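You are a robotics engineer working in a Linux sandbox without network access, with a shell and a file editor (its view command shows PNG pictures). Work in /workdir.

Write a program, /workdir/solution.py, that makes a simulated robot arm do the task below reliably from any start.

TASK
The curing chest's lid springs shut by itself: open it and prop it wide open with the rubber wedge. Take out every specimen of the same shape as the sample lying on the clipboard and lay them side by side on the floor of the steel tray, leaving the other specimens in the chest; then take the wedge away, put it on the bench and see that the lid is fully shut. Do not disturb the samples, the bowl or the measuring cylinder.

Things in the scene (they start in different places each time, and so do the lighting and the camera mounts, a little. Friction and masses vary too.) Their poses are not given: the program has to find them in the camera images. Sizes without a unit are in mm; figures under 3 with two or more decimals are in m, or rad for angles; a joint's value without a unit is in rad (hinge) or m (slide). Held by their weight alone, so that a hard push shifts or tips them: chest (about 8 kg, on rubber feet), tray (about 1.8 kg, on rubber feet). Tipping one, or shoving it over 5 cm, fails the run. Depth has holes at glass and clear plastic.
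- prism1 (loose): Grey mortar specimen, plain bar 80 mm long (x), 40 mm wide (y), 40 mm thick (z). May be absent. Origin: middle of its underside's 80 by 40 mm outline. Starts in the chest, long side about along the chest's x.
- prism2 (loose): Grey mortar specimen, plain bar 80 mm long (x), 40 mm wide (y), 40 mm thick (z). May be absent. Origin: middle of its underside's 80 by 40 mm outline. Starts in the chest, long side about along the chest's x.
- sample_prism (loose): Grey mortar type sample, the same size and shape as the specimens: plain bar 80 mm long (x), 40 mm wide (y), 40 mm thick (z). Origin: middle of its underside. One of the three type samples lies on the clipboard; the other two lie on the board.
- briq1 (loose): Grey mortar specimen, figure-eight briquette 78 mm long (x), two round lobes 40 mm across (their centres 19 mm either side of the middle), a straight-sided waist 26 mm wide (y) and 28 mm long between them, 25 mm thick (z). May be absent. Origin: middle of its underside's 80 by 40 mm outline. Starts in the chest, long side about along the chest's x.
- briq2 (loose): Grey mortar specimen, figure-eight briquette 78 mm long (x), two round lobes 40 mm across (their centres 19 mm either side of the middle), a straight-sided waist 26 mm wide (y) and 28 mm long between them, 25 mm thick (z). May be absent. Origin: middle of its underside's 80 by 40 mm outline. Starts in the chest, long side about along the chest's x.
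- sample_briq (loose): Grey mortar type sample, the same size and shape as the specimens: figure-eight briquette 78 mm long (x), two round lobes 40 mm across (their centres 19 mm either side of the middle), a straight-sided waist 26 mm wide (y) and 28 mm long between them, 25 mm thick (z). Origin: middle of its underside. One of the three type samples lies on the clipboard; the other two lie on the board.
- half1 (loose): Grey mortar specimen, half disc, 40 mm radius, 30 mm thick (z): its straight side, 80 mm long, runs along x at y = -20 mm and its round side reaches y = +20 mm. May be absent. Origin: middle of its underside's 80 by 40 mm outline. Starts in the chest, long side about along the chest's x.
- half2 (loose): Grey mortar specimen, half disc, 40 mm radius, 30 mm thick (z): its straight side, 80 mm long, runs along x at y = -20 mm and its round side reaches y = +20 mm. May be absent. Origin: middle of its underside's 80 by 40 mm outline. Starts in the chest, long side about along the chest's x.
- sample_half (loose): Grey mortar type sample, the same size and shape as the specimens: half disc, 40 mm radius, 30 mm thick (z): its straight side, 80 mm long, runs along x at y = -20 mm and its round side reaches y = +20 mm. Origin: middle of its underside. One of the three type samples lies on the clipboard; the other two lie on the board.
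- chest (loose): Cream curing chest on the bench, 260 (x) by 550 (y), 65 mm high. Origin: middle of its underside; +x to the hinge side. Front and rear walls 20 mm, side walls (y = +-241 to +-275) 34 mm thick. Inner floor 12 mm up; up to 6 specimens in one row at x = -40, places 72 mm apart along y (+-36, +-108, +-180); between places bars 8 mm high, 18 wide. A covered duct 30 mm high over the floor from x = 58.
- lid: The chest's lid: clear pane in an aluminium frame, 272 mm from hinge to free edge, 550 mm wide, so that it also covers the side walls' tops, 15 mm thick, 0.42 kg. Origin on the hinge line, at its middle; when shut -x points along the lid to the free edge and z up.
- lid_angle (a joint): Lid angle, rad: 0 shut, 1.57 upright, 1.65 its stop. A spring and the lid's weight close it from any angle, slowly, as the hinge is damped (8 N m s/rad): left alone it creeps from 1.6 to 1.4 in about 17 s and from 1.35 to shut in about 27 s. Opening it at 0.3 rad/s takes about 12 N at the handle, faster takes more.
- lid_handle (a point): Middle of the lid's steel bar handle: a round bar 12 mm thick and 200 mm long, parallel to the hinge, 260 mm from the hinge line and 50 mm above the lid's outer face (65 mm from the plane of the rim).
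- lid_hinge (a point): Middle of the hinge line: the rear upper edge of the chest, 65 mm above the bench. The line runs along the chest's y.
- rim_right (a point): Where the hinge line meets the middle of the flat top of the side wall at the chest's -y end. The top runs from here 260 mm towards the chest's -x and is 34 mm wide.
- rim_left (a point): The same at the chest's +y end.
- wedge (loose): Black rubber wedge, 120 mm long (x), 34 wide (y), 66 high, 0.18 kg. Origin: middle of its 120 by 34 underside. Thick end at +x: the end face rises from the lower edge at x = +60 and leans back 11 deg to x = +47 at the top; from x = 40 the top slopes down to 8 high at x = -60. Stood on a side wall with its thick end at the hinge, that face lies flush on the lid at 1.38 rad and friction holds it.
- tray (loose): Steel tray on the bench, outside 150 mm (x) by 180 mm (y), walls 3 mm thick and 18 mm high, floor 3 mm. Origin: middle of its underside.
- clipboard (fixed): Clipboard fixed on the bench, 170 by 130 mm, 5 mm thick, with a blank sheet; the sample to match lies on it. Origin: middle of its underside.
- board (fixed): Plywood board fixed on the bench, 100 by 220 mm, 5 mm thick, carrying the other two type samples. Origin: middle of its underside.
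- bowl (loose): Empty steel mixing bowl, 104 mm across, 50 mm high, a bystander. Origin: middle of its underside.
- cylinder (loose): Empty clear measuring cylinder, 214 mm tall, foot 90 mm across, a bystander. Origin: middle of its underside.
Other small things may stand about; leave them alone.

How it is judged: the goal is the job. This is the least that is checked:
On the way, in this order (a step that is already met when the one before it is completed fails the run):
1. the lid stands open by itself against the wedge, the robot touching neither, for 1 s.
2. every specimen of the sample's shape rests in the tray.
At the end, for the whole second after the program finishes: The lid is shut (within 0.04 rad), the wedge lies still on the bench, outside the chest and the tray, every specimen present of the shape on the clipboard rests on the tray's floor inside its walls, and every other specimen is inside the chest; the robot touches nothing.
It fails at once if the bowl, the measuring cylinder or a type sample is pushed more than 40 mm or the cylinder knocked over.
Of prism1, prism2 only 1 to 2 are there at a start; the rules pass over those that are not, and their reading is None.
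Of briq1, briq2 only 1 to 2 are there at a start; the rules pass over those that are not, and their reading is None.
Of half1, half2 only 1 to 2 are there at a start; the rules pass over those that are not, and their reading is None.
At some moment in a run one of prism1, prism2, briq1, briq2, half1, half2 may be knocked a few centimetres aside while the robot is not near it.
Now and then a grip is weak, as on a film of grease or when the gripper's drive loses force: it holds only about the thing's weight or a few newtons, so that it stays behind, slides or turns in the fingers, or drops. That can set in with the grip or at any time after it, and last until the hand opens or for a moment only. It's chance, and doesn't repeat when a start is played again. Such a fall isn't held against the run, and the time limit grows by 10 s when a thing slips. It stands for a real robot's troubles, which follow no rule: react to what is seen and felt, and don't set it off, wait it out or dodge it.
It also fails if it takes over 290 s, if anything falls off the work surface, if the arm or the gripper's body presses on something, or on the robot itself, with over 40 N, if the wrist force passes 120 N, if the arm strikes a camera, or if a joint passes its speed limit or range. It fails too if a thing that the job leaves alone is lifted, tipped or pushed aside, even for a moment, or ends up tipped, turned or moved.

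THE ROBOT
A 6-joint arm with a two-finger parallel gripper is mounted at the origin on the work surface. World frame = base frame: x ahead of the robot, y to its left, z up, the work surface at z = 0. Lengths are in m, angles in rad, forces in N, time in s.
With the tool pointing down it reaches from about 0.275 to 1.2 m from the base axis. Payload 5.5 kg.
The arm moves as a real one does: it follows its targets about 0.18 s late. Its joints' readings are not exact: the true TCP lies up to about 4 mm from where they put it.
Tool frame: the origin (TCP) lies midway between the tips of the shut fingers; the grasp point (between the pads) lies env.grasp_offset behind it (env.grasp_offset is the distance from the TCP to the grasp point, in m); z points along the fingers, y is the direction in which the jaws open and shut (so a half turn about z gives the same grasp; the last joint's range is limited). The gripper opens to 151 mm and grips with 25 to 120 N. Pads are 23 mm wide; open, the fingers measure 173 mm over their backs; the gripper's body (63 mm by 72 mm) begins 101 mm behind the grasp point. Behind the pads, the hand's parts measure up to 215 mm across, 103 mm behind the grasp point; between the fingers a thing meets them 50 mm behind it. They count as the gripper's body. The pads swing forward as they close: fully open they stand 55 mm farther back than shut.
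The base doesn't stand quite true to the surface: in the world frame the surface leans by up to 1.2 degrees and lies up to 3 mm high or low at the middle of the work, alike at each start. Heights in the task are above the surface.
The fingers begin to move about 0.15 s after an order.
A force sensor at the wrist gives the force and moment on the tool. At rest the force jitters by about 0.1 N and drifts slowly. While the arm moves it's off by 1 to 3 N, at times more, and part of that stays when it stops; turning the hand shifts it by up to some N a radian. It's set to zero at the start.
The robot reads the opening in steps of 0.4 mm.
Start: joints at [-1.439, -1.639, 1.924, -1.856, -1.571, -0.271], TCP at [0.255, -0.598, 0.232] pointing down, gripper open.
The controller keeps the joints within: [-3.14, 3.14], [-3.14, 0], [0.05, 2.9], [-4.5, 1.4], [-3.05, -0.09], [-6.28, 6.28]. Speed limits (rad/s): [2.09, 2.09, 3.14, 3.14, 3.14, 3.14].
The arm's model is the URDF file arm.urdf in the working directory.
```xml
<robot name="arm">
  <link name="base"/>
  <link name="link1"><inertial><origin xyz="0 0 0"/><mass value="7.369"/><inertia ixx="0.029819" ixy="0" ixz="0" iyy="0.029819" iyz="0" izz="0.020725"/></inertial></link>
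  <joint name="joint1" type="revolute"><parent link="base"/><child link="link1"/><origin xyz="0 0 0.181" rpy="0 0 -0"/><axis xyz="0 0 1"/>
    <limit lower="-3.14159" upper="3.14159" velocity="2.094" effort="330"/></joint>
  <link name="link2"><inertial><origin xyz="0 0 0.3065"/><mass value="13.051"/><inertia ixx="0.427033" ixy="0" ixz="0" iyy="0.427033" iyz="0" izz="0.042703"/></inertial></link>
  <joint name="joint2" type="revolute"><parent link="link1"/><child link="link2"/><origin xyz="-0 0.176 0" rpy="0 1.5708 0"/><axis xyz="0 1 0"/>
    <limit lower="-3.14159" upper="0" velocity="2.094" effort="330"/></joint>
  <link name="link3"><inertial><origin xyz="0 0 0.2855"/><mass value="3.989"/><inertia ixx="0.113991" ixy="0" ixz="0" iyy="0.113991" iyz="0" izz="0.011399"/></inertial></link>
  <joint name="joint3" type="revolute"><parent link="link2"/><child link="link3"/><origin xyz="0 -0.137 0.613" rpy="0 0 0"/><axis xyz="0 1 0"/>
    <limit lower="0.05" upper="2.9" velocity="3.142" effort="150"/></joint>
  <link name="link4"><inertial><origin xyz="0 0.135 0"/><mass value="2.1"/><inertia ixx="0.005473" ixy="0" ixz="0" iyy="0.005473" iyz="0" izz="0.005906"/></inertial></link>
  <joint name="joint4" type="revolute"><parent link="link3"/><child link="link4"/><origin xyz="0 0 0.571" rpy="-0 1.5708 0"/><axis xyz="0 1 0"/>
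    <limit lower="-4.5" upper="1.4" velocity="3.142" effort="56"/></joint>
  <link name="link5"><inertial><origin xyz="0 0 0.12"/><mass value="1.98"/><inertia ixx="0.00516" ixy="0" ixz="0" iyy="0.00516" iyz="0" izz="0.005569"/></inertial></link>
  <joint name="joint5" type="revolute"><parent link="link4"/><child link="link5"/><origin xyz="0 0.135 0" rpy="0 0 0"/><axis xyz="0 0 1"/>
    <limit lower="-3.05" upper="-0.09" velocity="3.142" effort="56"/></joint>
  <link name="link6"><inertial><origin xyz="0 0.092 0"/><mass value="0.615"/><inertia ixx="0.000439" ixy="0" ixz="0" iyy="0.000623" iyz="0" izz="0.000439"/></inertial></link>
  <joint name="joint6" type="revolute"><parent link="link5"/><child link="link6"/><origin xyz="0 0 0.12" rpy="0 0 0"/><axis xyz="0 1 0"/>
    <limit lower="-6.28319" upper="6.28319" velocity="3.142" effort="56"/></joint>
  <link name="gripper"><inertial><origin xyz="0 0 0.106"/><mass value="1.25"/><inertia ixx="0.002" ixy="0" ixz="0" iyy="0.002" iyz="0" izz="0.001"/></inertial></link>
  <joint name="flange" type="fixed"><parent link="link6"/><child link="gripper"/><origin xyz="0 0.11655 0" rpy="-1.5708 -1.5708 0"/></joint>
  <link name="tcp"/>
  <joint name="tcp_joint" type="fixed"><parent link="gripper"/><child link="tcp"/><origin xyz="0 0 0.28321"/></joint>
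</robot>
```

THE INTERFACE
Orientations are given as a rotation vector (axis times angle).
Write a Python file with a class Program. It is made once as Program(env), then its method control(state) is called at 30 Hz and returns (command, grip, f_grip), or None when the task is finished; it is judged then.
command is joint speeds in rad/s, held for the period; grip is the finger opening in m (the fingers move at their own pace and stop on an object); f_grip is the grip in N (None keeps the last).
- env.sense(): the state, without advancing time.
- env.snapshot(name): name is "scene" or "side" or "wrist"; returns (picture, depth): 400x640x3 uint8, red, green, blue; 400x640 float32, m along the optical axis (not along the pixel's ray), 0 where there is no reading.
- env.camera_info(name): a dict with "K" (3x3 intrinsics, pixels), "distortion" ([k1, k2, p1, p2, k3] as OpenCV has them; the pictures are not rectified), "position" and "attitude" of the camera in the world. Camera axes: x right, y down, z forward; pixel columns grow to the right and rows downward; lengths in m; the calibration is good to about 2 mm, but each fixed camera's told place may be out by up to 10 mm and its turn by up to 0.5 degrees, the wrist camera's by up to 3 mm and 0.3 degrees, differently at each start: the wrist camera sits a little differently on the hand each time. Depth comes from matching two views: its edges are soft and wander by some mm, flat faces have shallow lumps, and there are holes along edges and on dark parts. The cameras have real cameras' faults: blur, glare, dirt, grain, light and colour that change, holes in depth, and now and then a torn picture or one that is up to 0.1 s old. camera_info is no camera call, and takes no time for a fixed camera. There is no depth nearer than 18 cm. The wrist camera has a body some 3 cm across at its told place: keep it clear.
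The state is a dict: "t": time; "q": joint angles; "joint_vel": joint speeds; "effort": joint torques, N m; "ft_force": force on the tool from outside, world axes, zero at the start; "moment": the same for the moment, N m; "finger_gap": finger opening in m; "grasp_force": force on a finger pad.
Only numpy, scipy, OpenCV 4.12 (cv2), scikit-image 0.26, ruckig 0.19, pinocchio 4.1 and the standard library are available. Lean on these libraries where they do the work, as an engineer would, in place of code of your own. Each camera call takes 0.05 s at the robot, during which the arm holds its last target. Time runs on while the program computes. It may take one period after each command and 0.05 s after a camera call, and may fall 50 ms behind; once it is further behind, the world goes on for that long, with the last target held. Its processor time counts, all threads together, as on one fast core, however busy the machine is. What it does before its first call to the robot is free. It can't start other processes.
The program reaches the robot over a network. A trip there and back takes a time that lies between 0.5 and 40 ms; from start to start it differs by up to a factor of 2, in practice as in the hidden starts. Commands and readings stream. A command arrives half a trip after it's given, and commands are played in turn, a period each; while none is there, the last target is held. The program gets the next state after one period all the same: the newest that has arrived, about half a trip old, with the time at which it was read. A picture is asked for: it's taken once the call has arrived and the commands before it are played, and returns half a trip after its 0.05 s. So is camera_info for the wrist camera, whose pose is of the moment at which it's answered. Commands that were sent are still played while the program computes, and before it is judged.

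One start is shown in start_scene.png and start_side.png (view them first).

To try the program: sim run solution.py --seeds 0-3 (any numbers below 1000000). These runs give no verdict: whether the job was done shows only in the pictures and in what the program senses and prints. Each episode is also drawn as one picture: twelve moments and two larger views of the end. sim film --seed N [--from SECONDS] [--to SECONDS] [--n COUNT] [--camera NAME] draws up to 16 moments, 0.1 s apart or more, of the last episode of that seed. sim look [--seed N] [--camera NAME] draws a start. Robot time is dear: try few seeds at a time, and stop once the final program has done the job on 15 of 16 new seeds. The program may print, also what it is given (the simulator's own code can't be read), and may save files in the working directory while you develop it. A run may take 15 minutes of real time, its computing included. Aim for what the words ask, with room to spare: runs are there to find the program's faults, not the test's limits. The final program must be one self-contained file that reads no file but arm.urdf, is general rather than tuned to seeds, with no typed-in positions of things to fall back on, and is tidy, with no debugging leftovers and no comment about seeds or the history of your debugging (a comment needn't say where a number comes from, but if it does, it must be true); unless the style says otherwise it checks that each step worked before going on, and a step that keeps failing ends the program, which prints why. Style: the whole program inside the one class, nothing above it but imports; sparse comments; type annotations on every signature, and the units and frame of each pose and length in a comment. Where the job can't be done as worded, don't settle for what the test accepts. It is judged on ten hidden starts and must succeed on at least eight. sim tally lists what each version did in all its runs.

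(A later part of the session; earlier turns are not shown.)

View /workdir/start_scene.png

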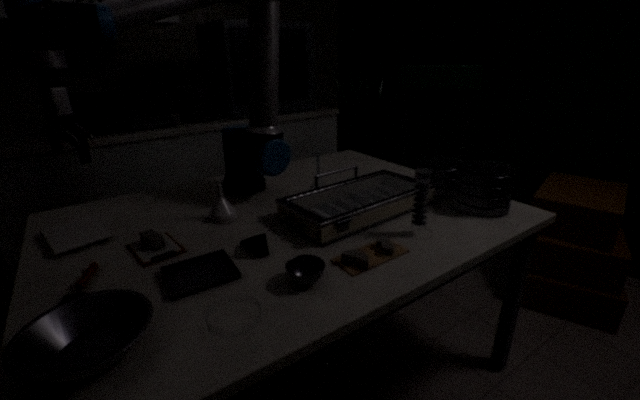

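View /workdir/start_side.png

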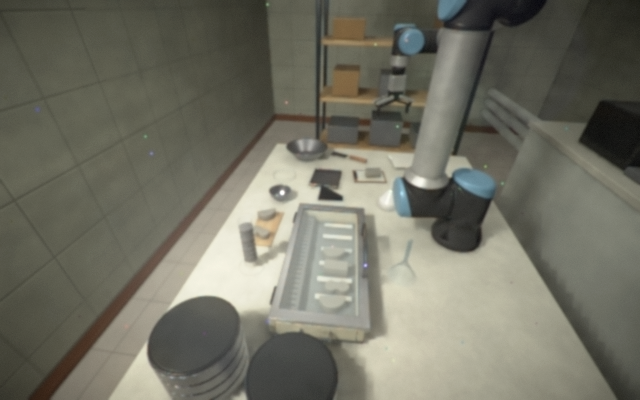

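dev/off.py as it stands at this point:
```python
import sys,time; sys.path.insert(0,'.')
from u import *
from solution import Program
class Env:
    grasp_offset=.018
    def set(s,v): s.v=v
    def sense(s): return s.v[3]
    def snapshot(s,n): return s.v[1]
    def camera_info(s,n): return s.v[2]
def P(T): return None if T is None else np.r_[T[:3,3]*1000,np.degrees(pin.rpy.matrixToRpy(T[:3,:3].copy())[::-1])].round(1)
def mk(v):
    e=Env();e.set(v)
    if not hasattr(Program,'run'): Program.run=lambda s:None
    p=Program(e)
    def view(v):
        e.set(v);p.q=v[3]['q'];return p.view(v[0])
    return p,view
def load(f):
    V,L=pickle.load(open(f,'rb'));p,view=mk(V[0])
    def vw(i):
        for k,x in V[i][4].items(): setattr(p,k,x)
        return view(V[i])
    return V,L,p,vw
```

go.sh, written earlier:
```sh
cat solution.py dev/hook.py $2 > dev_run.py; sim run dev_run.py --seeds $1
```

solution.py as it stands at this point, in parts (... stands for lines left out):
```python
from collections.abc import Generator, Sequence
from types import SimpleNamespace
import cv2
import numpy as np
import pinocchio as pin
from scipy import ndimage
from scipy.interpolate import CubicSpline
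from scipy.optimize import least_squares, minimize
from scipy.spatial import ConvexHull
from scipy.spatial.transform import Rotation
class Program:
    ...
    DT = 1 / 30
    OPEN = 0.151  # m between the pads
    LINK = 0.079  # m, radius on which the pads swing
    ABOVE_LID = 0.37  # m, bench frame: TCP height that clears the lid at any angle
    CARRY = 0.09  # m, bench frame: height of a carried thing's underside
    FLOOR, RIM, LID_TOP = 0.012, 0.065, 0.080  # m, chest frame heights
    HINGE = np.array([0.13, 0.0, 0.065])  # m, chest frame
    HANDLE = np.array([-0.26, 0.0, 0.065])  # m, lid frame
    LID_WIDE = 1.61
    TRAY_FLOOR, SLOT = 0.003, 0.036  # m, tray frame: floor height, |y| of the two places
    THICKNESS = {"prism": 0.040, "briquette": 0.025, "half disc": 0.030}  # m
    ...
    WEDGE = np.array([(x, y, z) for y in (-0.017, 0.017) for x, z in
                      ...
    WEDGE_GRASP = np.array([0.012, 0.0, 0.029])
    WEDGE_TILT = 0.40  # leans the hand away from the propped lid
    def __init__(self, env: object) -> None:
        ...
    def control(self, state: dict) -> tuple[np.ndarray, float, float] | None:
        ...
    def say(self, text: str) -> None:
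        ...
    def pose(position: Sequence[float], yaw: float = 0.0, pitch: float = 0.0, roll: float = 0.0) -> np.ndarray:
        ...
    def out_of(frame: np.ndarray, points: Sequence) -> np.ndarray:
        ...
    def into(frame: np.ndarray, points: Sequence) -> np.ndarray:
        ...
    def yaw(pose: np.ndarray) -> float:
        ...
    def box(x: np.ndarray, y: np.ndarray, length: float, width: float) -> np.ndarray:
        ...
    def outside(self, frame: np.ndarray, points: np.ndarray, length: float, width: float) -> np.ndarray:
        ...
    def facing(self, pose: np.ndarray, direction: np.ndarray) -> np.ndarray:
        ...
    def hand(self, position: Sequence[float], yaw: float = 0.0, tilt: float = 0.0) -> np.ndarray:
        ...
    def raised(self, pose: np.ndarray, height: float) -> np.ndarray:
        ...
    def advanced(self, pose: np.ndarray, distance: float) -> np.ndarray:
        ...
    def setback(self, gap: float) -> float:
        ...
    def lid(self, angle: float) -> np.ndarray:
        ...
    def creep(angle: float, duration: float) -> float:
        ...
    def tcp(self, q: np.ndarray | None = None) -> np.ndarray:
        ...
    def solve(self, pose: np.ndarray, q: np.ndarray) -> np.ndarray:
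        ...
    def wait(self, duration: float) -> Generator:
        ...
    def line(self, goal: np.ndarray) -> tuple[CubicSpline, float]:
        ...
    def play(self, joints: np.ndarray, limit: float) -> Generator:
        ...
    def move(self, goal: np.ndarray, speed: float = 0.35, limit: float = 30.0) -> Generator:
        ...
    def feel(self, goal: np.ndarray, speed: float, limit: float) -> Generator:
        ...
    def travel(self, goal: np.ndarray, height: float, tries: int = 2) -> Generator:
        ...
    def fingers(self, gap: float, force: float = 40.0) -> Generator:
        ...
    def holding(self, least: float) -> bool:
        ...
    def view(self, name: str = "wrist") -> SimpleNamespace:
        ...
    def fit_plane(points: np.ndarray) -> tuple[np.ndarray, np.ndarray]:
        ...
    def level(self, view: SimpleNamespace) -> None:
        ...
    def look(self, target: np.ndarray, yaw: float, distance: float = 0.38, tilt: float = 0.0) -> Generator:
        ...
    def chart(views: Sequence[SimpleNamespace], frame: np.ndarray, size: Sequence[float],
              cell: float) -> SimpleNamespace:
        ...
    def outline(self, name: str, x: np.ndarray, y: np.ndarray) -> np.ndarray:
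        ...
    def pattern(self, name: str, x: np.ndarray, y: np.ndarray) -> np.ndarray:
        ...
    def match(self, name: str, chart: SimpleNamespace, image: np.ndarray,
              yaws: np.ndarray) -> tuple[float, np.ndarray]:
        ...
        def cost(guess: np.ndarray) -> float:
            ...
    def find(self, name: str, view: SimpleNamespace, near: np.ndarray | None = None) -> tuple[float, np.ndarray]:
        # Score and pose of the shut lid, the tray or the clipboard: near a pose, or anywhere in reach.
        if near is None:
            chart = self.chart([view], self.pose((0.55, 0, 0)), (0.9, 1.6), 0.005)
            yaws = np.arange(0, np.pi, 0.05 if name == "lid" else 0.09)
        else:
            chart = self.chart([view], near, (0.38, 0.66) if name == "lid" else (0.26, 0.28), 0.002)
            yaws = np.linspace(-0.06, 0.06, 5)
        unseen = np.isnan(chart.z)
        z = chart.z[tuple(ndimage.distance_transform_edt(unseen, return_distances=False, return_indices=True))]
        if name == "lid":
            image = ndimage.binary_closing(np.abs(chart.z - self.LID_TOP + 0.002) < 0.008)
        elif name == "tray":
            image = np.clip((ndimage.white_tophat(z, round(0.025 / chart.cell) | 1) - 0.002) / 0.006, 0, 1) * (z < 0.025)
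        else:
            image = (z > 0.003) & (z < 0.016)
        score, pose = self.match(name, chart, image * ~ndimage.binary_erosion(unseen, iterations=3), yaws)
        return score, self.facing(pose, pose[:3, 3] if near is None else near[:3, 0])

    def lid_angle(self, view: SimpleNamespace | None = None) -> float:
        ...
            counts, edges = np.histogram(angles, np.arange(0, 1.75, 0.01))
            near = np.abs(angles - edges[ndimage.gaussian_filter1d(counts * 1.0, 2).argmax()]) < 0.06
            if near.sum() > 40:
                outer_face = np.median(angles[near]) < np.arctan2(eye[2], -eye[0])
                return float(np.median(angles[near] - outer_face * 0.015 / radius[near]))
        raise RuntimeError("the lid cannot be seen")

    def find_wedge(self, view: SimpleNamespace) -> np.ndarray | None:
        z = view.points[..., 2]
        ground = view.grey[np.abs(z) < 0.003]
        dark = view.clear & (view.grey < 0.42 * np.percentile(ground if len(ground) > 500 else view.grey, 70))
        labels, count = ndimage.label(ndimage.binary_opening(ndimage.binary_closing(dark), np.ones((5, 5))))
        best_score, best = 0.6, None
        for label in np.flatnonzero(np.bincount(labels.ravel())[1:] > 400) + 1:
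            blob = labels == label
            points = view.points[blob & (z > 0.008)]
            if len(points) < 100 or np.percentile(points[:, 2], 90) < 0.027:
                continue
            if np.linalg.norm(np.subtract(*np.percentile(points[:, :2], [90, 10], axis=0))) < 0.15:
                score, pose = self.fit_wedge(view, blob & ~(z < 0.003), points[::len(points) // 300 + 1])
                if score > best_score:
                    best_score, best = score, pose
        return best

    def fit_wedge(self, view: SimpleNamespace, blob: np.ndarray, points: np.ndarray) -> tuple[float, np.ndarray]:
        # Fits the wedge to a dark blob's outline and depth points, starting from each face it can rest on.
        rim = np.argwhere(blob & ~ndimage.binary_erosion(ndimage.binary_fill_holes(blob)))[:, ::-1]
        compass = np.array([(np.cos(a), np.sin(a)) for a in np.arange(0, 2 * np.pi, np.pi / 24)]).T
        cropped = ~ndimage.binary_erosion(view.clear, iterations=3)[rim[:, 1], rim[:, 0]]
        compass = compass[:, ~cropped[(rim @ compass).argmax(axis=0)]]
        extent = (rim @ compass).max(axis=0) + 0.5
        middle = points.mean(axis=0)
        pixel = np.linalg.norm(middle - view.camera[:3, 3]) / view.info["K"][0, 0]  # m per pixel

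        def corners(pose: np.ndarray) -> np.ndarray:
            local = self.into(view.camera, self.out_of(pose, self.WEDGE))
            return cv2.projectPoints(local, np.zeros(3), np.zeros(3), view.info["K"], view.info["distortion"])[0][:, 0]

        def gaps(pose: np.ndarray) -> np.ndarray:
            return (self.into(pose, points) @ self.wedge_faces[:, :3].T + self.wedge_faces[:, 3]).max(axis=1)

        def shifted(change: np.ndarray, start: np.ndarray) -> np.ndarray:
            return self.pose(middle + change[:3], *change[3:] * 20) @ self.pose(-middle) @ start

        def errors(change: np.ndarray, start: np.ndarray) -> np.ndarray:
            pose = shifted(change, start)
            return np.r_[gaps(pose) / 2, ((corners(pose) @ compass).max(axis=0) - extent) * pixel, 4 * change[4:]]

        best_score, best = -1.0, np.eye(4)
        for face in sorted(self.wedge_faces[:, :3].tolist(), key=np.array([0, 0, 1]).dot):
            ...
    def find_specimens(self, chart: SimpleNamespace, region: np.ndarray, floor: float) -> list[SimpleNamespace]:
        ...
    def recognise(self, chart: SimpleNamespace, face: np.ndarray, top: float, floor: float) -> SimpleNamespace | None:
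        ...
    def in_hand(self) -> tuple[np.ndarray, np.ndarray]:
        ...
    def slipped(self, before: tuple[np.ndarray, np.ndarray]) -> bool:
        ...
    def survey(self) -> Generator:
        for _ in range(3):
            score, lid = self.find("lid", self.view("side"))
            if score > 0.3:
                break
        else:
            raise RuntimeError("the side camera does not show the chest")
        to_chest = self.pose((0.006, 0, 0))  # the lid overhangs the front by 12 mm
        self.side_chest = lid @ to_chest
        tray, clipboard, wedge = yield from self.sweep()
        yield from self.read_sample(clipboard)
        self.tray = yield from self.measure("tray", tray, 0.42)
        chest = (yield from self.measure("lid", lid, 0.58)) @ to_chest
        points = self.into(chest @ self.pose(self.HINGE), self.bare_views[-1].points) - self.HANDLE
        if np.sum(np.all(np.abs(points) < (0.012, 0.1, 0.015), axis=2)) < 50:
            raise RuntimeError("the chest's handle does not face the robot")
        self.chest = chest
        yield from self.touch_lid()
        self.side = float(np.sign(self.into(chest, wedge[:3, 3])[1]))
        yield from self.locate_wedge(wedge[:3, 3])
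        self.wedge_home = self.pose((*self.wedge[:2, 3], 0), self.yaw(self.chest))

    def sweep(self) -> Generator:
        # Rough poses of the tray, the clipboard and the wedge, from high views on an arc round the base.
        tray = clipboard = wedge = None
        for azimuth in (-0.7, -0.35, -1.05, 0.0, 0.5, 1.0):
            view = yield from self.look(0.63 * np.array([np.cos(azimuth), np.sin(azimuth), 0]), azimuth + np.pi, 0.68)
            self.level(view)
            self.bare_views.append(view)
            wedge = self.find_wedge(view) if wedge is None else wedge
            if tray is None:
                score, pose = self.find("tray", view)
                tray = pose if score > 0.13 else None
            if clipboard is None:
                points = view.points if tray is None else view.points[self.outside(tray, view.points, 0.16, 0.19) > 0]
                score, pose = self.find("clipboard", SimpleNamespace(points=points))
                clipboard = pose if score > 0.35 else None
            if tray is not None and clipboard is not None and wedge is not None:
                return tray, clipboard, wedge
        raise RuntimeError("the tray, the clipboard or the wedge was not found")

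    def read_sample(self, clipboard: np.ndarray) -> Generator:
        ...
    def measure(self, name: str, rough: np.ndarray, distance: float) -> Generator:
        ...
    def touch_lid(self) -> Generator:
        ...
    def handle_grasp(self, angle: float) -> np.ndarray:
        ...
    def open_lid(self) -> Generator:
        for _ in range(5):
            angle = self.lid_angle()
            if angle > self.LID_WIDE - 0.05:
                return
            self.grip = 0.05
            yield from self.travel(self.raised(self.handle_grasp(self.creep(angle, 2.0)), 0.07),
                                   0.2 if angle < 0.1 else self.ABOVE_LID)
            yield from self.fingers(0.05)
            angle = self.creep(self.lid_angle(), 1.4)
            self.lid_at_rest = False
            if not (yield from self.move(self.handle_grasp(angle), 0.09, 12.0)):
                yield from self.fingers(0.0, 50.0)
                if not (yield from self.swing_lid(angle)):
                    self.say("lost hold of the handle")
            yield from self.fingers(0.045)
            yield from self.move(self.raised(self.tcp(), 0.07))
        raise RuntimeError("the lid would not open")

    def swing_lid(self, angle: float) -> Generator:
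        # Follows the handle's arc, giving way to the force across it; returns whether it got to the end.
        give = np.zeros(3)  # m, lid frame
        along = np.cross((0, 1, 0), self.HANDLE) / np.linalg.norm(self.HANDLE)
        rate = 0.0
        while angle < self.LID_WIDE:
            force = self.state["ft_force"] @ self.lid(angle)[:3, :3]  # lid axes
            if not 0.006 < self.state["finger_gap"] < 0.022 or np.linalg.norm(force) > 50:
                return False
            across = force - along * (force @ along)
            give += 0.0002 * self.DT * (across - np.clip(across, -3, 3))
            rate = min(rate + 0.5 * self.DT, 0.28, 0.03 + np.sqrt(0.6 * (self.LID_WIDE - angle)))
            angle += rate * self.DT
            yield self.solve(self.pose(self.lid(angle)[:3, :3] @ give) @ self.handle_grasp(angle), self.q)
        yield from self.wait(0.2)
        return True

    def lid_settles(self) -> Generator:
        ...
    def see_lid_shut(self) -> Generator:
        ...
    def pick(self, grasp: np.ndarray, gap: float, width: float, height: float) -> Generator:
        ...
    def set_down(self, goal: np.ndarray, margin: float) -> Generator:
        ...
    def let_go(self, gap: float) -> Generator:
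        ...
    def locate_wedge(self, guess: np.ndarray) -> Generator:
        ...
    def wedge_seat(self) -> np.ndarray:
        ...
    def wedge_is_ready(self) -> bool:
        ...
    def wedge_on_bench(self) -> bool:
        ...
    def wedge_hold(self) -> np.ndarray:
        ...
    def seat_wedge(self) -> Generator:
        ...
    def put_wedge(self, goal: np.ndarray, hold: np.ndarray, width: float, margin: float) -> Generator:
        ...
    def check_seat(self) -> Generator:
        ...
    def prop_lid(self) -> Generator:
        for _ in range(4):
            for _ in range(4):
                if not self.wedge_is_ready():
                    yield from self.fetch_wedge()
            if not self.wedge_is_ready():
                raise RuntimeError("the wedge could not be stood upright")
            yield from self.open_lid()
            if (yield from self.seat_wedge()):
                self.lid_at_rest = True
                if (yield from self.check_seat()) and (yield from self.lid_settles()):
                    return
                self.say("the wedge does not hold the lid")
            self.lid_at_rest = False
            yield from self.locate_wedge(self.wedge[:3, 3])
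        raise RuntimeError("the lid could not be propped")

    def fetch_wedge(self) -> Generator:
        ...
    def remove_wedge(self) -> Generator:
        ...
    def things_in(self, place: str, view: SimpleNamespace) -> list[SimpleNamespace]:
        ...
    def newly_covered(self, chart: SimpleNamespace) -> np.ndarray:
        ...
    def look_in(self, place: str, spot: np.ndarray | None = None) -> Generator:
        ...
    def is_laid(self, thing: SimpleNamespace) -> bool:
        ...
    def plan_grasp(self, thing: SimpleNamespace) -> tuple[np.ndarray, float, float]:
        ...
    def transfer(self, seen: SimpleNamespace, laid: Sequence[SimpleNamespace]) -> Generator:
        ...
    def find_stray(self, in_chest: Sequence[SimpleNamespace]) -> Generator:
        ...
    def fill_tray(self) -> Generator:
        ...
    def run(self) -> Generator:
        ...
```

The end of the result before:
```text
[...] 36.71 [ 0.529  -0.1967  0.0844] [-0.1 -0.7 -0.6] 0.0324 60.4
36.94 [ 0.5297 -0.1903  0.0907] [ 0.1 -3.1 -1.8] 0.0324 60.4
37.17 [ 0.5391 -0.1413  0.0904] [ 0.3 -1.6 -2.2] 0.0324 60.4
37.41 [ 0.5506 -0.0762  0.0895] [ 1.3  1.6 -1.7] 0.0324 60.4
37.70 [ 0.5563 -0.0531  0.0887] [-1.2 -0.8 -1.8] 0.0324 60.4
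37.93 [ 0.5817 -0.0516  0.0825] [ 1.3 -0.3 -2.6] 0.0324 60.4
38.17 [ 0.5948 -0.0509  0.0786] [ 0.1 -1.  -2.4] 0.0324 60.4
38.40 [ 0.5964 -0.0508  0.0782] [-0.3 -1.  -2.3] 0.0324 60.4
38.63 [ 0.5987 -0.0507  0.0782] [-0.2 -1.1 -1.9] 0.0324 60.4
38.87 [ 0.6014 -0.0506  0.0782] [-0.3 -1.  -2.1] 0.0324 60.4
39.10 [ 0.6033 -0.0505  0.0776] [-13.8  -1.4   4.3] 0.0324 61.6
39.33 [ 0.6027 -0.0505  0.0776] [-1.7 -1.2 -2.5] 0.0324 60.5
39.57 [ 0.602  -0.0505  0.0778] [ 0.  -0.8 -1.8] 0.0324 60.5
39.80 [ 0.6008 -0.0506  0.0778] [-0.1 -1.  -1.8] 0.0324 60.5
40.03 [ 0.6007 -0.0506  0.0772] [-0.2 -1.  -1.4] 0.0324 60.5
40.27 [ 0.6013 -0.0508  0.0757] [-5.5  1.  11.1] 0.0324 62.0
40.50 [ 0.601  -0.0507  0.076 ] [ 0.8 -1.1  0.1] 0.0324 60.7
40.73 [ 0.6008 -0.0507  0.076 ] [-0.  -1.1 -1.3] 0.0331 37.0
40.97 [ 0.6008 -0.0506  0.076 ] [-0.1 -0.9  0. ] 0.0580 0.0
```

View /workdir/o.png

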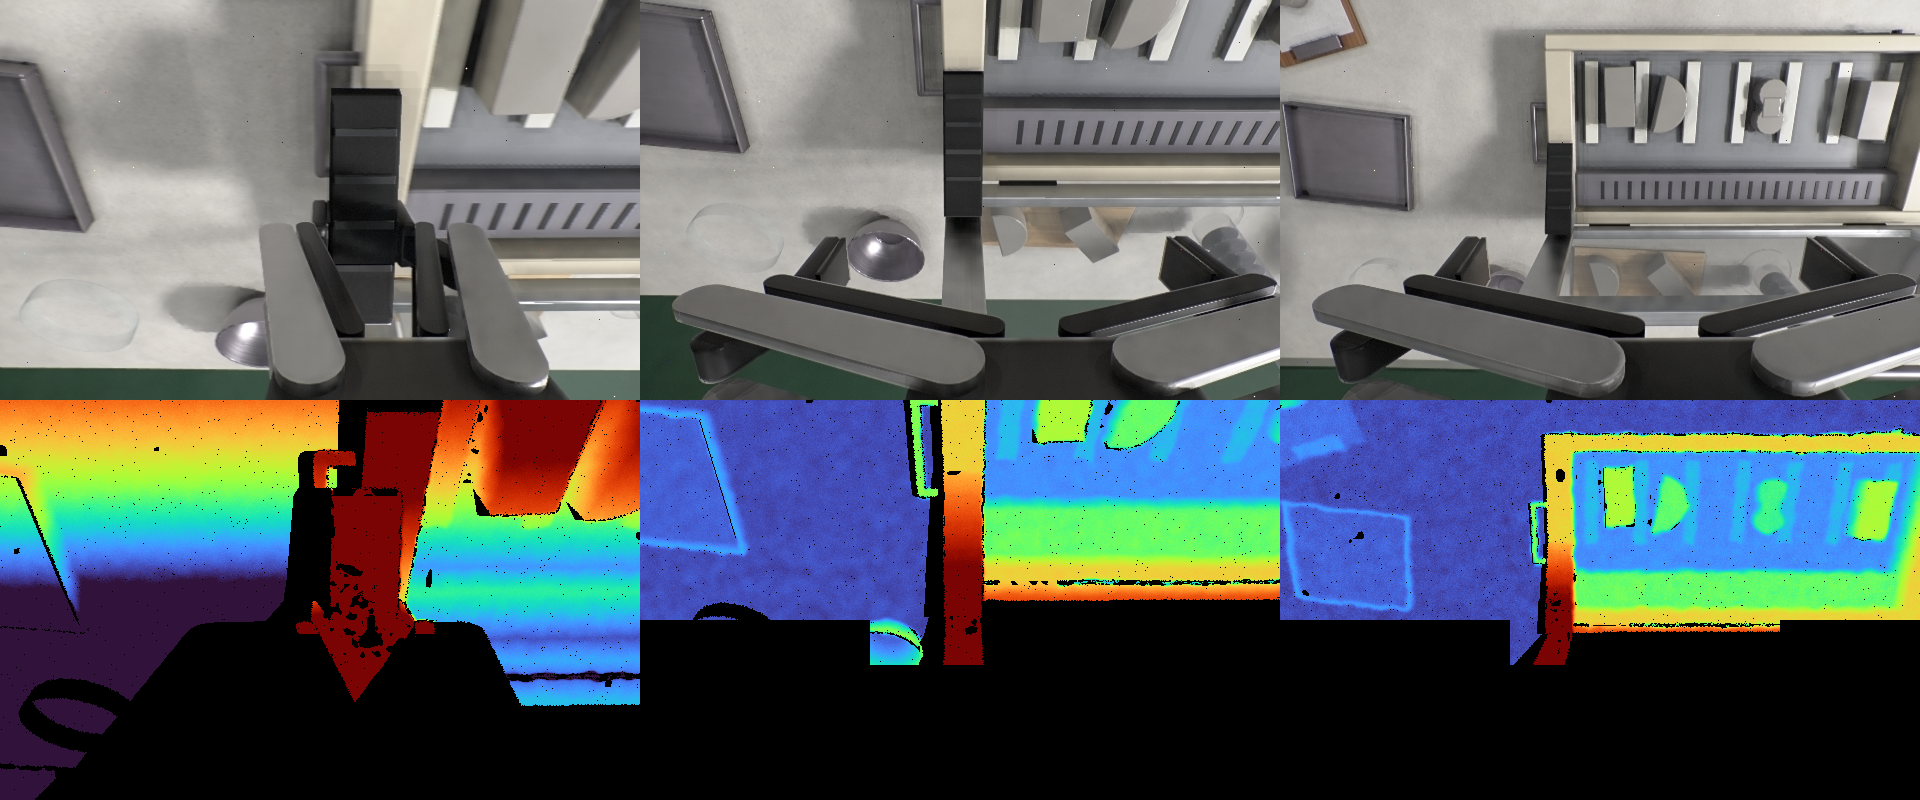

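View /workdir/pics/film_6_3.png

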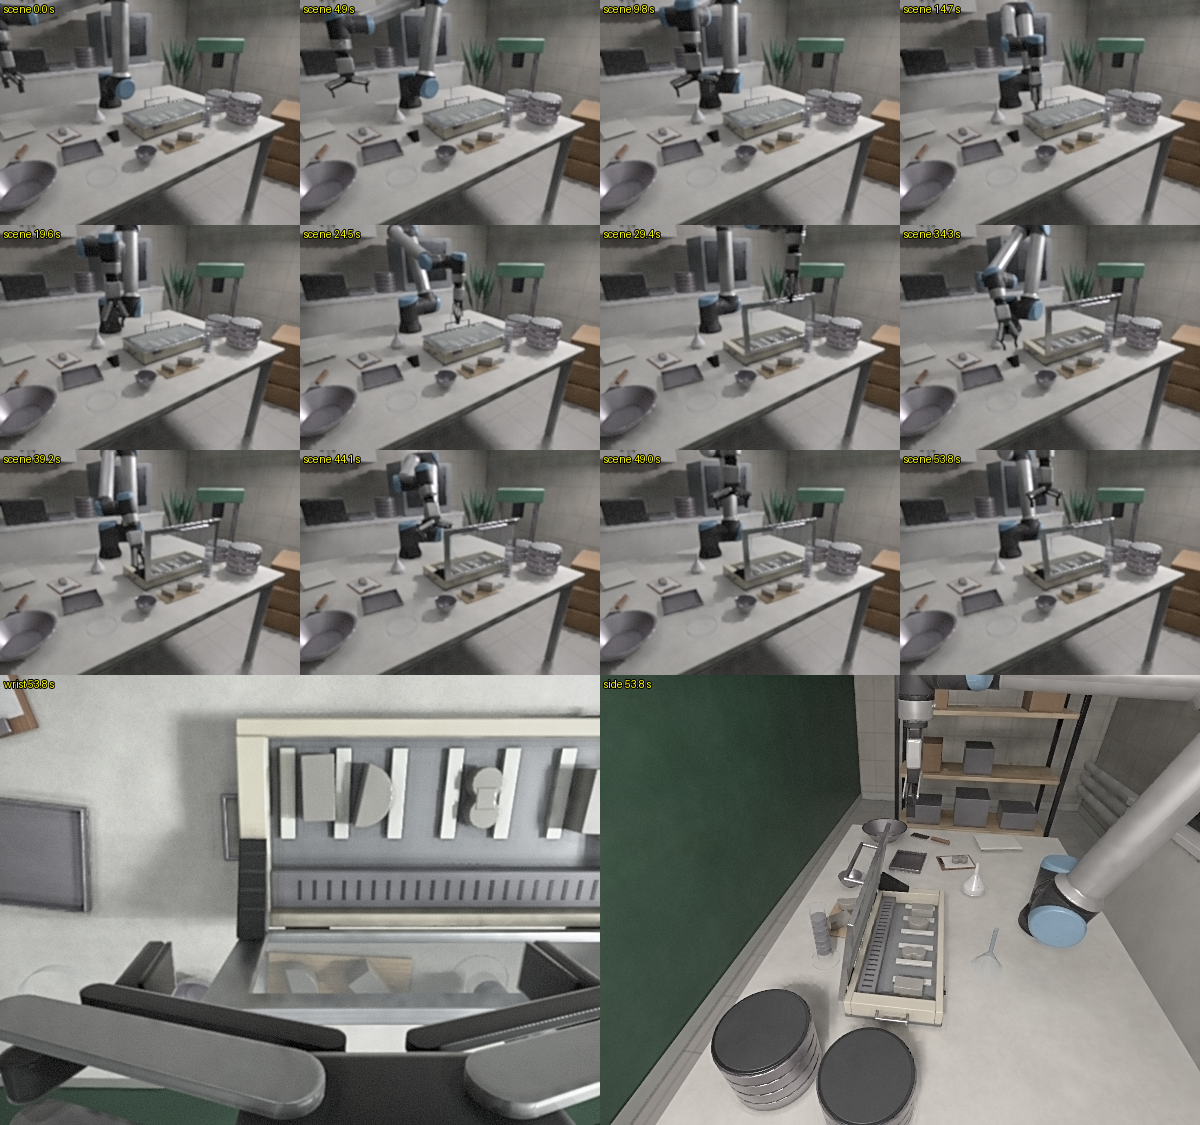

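```bash
cd /workdir; cat > dev/ed.py <<'E'
import re
class Ed:
    def __init__(s): s.s=open('solution.py').read()
    def rep(s,a,b):
        assert s.s.count(a)==1,(s.s.count(a),a)
        s.s=s.s.replace(a,b)
    def fn(s,name,new):
        m=re.search(r'    def %s\(.*?\n(?=\n    (def |@|# ----)|\Z)'%name,s.s,re.S); assert m,name
        s.s=s.s[:m.start()]+new+s.s[m.end()+(0 if new else 1):]
    def save(s): open('solution.py','w').write(s.s)
E
cat > dev/e1.py <<'E'
from ed import *
e=Ed()
e.fn('find_wedge','''    def find_wedge(self, view: SimpleNamespace) -> np.ndarray | None:
        z = view.points[..., 2]
        ground = view.grey[np.abs(z) < 0.003]
        shade = view.grey / np.percentile(ground if len(ground) > 500 else view.grey, 70)
        free = view.clear & ~self.furniture(view)
        best_score, best = 0.62, None
        for threshold in (0.42, 0.28, 0.52):
            dark = ndimage.binary_closing(free & (shade < threshold))
            labels, _ = ndimage.label(ndimage.binary_opening(dark, np.ones((5, 5))))
            big = np.flatnonzero(np.bincount(labels.ravel())[1:] > 400) + 1
            for label in big[np.argsort(ndimage.mean(shade, labels, big))][:4]:
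                blob = labels == label
                points = view.points[blob & (z > 0.008)]
                if len(points) < 100 or np.percentile(points[:, 2], 90) < 0.027:
                    continue
                if np.linalg.norm(np.subtract(*np.percentile(points[:, :2], [90, 10], axis=0))) < 0.15:
                    score, pose = self.fit_wedge(view, blob, points[::len(points) // 300 + 1])
                    if score > 0.82:
                        return pose
                    if score > best_score:
                        best_score, best = score, pose
        return best

    def furniture(self, view: SimpleNamespace) -> np.ndarray:
        # Pixels on the bench, the chest or the lid, whose shadows and reflections can be as dark as the wedge.
        if self.chest is None:
            return view.points[..., 2] < 0.003
        x, y, z = np.moveaxis(self.into(self.chest, view.points), 2, 0)
        top = np.select([self.box(x, y, 0.268, 0.558) > 0, self.box(x, y, 0.212, 0.474) > 0, x > 0.054],
                        [0.0, self.RIM, self.FLOOR + 0.03], self.FLOOR)
        low = z < top + 0.003
        x, y, z = np.moveaxis(self.into(self.lid(self.lid_angle()), view.points), 2, 0)
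        return low | ((self.box(x + 0.13, y, 0.3, 0.57) < 0) & (np.abs(z - 0.009) < 0.012))[self.nearest(np.isnan(z))]

    @staticmethod
    def nearest(unseen: np.ndarray) -> tuple:
        return tuple(ndimage.distance_transform_edt(unseen, return_distances=False, return_indices=True))
''')
e.rep("chart.z[tuple(ndimage.distance_transform_edt(unseen, return_distances=False, return_indices=True))]","chart.z[self.nearest(unseen)]")
e.rep("        yield from self.touch_lid()\n","")
e.fn('touch_lid','''    def touch_rim(self) -> Generator:
        # Ties the heights seen to the heights felt, by a fingertip touch on the open chest's side wall.
        goal = self.chest @ self.hand((-0.06, self.side * 0.258, self.RIM))
        self.grip = 0.0
        yield from self.travel(self.raised(goal, 0.07), 0.0)
        yield from self.fingers(0.0, 25.0)
        yield from self.move(self.raised(goal, 0.01))
        if not (yield from self.feel(self.raised(goal, -0.011), 0.008, 3.0)):
            raise RuntimeError("the chest's rim is not where it was seen")
        self.say(f"DEV rim {self.tcp()[2, 3] - self.RIM:.4f}")
        self.bench = self.advanced(self.bench, self.tcp()[2, 3] - self.RIM)
        yield from self.move(self.raised(goal, 0.07))
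''')
e.rep("""                if (yield from self.check_seat()) and (yield from self.lid_settles()):
                    return
""","""                if (yield from self.check_seat()):
                    yield from self.touch_rim()
                    if (yield from self.lid_settles()):
                        return
""")
e.rep("0.006 < self.state","0.004 < self.state")
e.rep("give += 0.0002","give += 0.0005")
e.rep("yield from self.fingers(0.0, 50.0)","yield from self.fingers(0.0, 40.0)")
e.save()
E
python3 dev/e1.py; cat > dev/a5.py <<'E'
from off import *
V,L,p,vw=load('data/r_2179173.pkl');p.lid_angle=lambda:1.52
fw=p.fit_wedge
def g(*a):
    r=fw(*a);print('  sc',round(r[0],2),end='');return r
p.fit_wedge=g
for i in (15,16,19,20,21,22):
    v=vw(i);t=time.time();w=p.find_wedge(v);print(i,None if w is None else P(np.linalg.inv(p.chest)@w),time.time()-t)
    for th in p.things_in('chest',v): print('     ',th.shape,round(th.score,2),P(np.linalg.inv(p.chest)@th.pose),[P(x) if np.ndim(x) else x for x in p.plan_grasp(th)])
E
python3 dev/a5.py; time sh dev/go.sh 4-5
```

```text
  sc 0.9215 [  65.9 -257.9   65.9    0.8    0.    -0.1] 0.14782166481018066
      None 0.0 [ -27. -171.   12.   90.   -0.    0.] [array([485.2,  32.1,  24.5, -88.4,   0. , 180. ]), 0.05600002288818359, 0.04000002288818359]
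      None 0.0 [ -24. -103.   12.   90.   -0.    0.] [array([ 486.3,  100.1,   19.7,  -88.4,    0. , -180. ]), 0.058000022888183594, 0.042000022888183594]
  sc 0.9116 [  65.5 -258.    65.7   -0.5    0.    -0.3] 0.12537741661071777
      None 0.0 [ -27. -172.   12.   90.   -0.    0.] [array([485.3,  31.1,  24.3, -88.4,   0. , 180. ]), 0.05600002670288086, 0.04000002670288086]
      None 0.0 [ -23. -102.   12.   90.   -0.    0.] [array([ 487.3,  101.1,   21.1,  -88.4,    0. , -180. ]), 0.060000022888183596, 0.044000022888183596]
  sc 0.39  sc 0.21  sc 0.31  sc 0.46  sc 0.19  sc 0.7119 [ -54.9  219.3   19.1 -103.1   -6.4  -83.3] 4.035473823547363
      prism 0.87 [ -52.  -178.    12.9    0.    -0.     0. ] [array([ 460.4,   24.3,   31.8, -178.4,    0. ,  180. ]), 0.056, 0.04]
      half disc 0.87 [ -39.3 -103.1   12.4  -12.     0.     0. ] [array([ 471. ,   99.6,   29.5,  169.7,    0. , -180. ]), 0.056, 0.04]
      briquette 0.86 [-39.2  39.4  12.4   3.4  -0.    0. ] [array([ 467.1,  242.1,   25.8, -174.9,    0. , -180. ]), 0.056, 0.04]
  sc 0.64  sc 0.72  sc 0.56  sc 0.25  sc 0.1920 [  72.8 -258.1   69.9    0.5    0.1   -0.1] 2.609354257583618
      prism 0.88 [ -54.  -178.    12.5    0.1   -0.     0. ] [array([ 458.4,   24.3,   37.1, -178.3,    0. ,  180. ]), 0.056, 0.04]
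      half disc 0.88 [ -39.9 -103.    12.6  -11.6    0.     0. ] [array([ 468.2,   86.9,   17.2, -100. ,    0. ,  180. ]), 0.092, 0.08]
      briquette 0.86 [-40.   38.   12.2   0.   -0.    0. ] [array([466.5, 232.6,  11.6, -88.3,   0. , 180. ]), 0.096, 0.08]
  sc 0.32  sc 0.23  sc 0.65  sc 0.18  sc 0.18  sc 0.6921 [-54.9 179.8  12.8  -3.8   0.5   0.7] 4.0453245639801025
      prism 0.85 [ -51.9 -177.2   12.7    2.    -0.     0. ] [array([ 460.5,   25.1,   32.1, -176.4,    0. , -180. ]), 0.056, 0.04]
      half disc 0.87 [ -38.4 -102.8   12.5  -12.6    0.     0. ] [array([ 471.9,   99.9,   27.8,  169. ,    0. , -180. ]), 0.056, 0.04]
      briquette 0.85 [-38.1  39.9  12.4  -0.2   0.    0. ] [array([468.3, 234.6,  11.6, -88.5,   0. , 180. ]), 0.096, 0.08]
  sc 0.59  sc 0.19  sc 0.71  sc 0.33  sc 0.2722 [  92.7 -259.4   81.1 -176.6   60.8    4.2] 2.994565486907959
      prism 0.84 [ -52.4 -177.3   12.7    3.2   -0.     0. ] [array([ 460. ,   25. ,   28.2, -175.2,    0. , -180. ]), 0.056, 0.04]
      half disc 0.86 [ -39.3 -102.7   12.1   -9.5    0.     0. ] [array([469.2,  87.1,  20.9, -97.8,   0. , 180. ]), 0.096, 0.08]
      briquette 0.87 [-39.4  39.   12.4   1.7  -0.    0. ] [array([ 466.8,  241.6,   25.3, -176.6,    0. , -180. ]), 0.056, 0.04]
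      prism 0.86 [-34.  182.   12.2   0.   -0.    0. ] [array([ 468.2,  384.7,   38.5, -178.4,    0. ,  180. ]), 0.056, 0.04]
seed 4: stopped at 107.30 s: the program stopped with an error, or used up its computing time (107.3 s, 0.98 s of it while the program computed)
  peaks (forces smoothed over 0.04 s; joint_speed as a share of its limit): {'wrist_N': 28.39, 'joint_speed': 0.61}
  printed:
    Traceback (most recent call last):
      File "/workdir/dev_run.py", line 1012, in control
        pickle.dump((s.env.v,s.log),open(f,'wb'))
        ~~~~~~~~~~~^^^^^^^^^^^^^^^^^^^^^^^^^^^^^^
    OSError: [Errno 27] File too large
      1.8 s    v1 wedge 0.88 [ 516.5 -184.9   -0.5   -1.5   -0.7    1.2]
      7.2 s  the sample is a half disc
     13.6 s    v9 wedge 0.95 [  23.5 -408.4   -0.     5.8   -0.1   -0.1]
     34.2 s  DEV touch x [-0.0009  0.0001  0.0036]
     35.4 s  DEV touch z [-0.003   0.0001  0.0016]
     37.5 s    v17 wedge 0.88 [  67.2 -258.8   65.5    1.1    0.    -0. ]
     37.5 s  DEV seat [-0.0028 -0.0008  0.0005]
     41.1 s  DEV rim 0.0029
     60.1 s  the lid rests on the wedge at 1.31 rad
     62.0 s    v61 chest: pris 0.89 (-42 109 13 -2) l0.01; half 0.89 (-42 -108 13 -0) l0.01; pris 0.89 (-36 -178 13 4) l0.01; briq 0.87 (-33 37 12 3) l0.01
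     63.4 s    v62 chest: pris 0.89 (-44 109 13 -2) l0.01; half 0.89 (-42 -109 13 -2) l0.00; pris 0.88 (-37 -178 13 4) l0.01; briq 0.88 (-34 36 12 0) l0.01
     63.4 s  DEV grasp [0.    0.    0.008] 0.056 0.04
     71.7 s  DEV down 0.0006
     74.8 s    v66 tray: half 0.89 (0 -37 4 -2) l0.01
     77.8 s    v69 chest: pris 0.89 (-42 109 13 -2) l0.00; pris 0.89 (-37 -178 13 4) l0.01; briq 0.87 (-33 36 12 4) l0.01
     77.8 s  1 laid in the tray, 3 left in the chest
     79.4 s    v71 wedge 0.89 [  59.3 -259.4   65.3    1.7   -0.1   -0. ]
     79.4 s  DEV seat [-0.0107 -0.0014  0.0003]
     90.9 s    v74 wedge 0.92 [  24.  -408.8   -0.3   -1.3   -0.2    0. ]
     90.9 s  DEV True
    107.2 s  done
    data/r_2184408.pkl shift [ 0.0014 -0.0001 -0.    ] bench [ 0.   0.   3.8  0.   0.2 -0.7] chest [536.1 221.9   0.   -5.5   0.    0. ] tray [ 577.1 -385.2    0.    -5.1    0.     0. ]
    lid 14:-0.021 14:-0.021 17:-0.021 26:1.627 43:1.483 44:1.453 46:1.421 48:1.385 50:1.359 52:1.349 54:1.335 55:1.327 57:1.317 59:1.313 60:1.309 91:0.914 94:0.764 98:0.538 102:0.277 105:0.001
seed 5: stopped at 91.64 s: the arm or the gripper's body pressed on something with over 40 N (gripper body/arm wrist3 on chest_c3) (91.64 s, 2.83 s of it while the program computed)
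  peaks (forces smoothed over 0.04 s; joint_speed as a share of its limit): {'wrist_N': 49.81, 'joint_speed': 0.61}
  printed:
      1.8 s    v1 wedge 0.88 [ 444.6 -177.1   -0.6   -4.9   -0.2   -0.1]
      7.2 s  the sample is a prism
     13.1 s    v9 wedge 0.96 [ -67.2 -419.5    0.    -2.6   -0.2   -0. ]
     33.2 s  DEV touch x [-0.0017  0.0001  0.0036]
     34.3 s  DEV touch z [-0.0038  0.0001  0.0019]
     36.4 s    v17 wedge 0.85 [  66.9 -259.    66.     0.4    0.1    0. ]
     36.4 s  DEV seat [-0.0031 -0.001   0.001 ]
     40.2 s  DEV rim 0.0017
     50.9 s  the lid rests on the wedge at 1.35 rad
     52.8 s    v43 chest: pris 0.90 (-42 182 13 2) l0.00; briq 0.88 (-40 36 13 0) l0.01; half 0.89 (-38 -106 13 0) l0.01; half 0.88 (-34 -39 13 -2) l0.03; pris 0.88 (-36 107 13 -4) l0.01
     54.4 s    v44 chest: pris 0.89 (-42 182 13 3) l0.01; briq 0.88 (-41 36 13 -4) l0.01; half 0.85 (-37 -106 13 -3) l0.02; pris 0.90 (-35 108 13 -4) l0.01; half 0.84 (-36 -38 13 -0) l0.00
     54.4 s  DEV grasp [0.     0.     0.0114] 0.056 0.04
     63.5 s  DEV down -0.0004
     66.6 s    v48 tray: pris 0.90 (-0 -36 4 0) l0.01
     69.6 s    v51 chest: briq 0.88 (-40 36 12 0) l0.03; half 0.88 (-38 -106 13 0) l0.01; pris 0.89 (-36 106 12 -4) l0.02; half 0.88 (-30 -44 12 -0) l0.02
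     70.9 s    v52 chest: briq 0.89 (-42 36 13 -0) l0.02; half 0.87 (-38 -106 12 -0) l0.01; pris 0.90 (-35 107 13 -4) l0.01; half 0.87 (-30 -42 13 -0) l0.00
     70.9 s  DEV grasp [0.     0.     0.0114] 0.056 0.04
     79.6 s  DEV down 0.0000
     82.6 s    v56 tray: pris 0.90 (-0 -36 4 0) l0.01; pris 0.89 (-2 36 4 0) l0.00
     85.6 s    v59 chest: briq 0.87 (-40 36 13 0) l0.01; half 0.89 (-38 -106 13 0) l0.02; half 0.87 (-31 -43 12 3) l0.02
     85.6 s  2 laid in the tray, 3 left in the chest
     87.3 s    v61 wedge 0.44 [  59.1 -256.8  108.6   -0.6  -28.3    1.2]
     87.3 s    v61 wedge 0.26 [ -44.8 -165.7   44.6 -136.   -34.4   60.8]
     87.3 s    v61 wedge 0.67 [ -18.2   81.1  -14.2 -170.   -73.1  -97.7]
     87.3 s    v61 wedge 0.36 [   6.3 -258.2   18.6    7.1   84.7    6.2]
     87.3 s    v61 wedge 0.35 [  91.1 -257.    66.4    1.3   37.6  179.1]
     87.3 s    v61 wedge 0.35 [  68.3 -260.9   52.     0.    41.3 -168.6]
     87.3 s    v61 wedge 0.48 [  77.8 -257.8  185.6   -5.1   51.6  179. ]
     87.3 s    v61 wedge 0.30 [  63.4 -260.8  111.1   -8.9  -29.5    0.2]
     87.3 s    v61 wedge 0.68 [ -28.    79.   -14.8 -161.2  -88.5 -106.4]
     87.3 s    v61 wedge 0.21 [ -60.5 -146.8   39.2    5.    -0.  -180. ]
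     87.3 s  DEV seat [-0.098   0.337  -0.0798]
seed 4 drawn, picture: /workdir/pics/film_8_4.png
seed 5 drawn, picture: /workdir/pics/film_8_5.png
2 run

real	4m20.810s
user	0m0.046s
sys	0m0.018s
```

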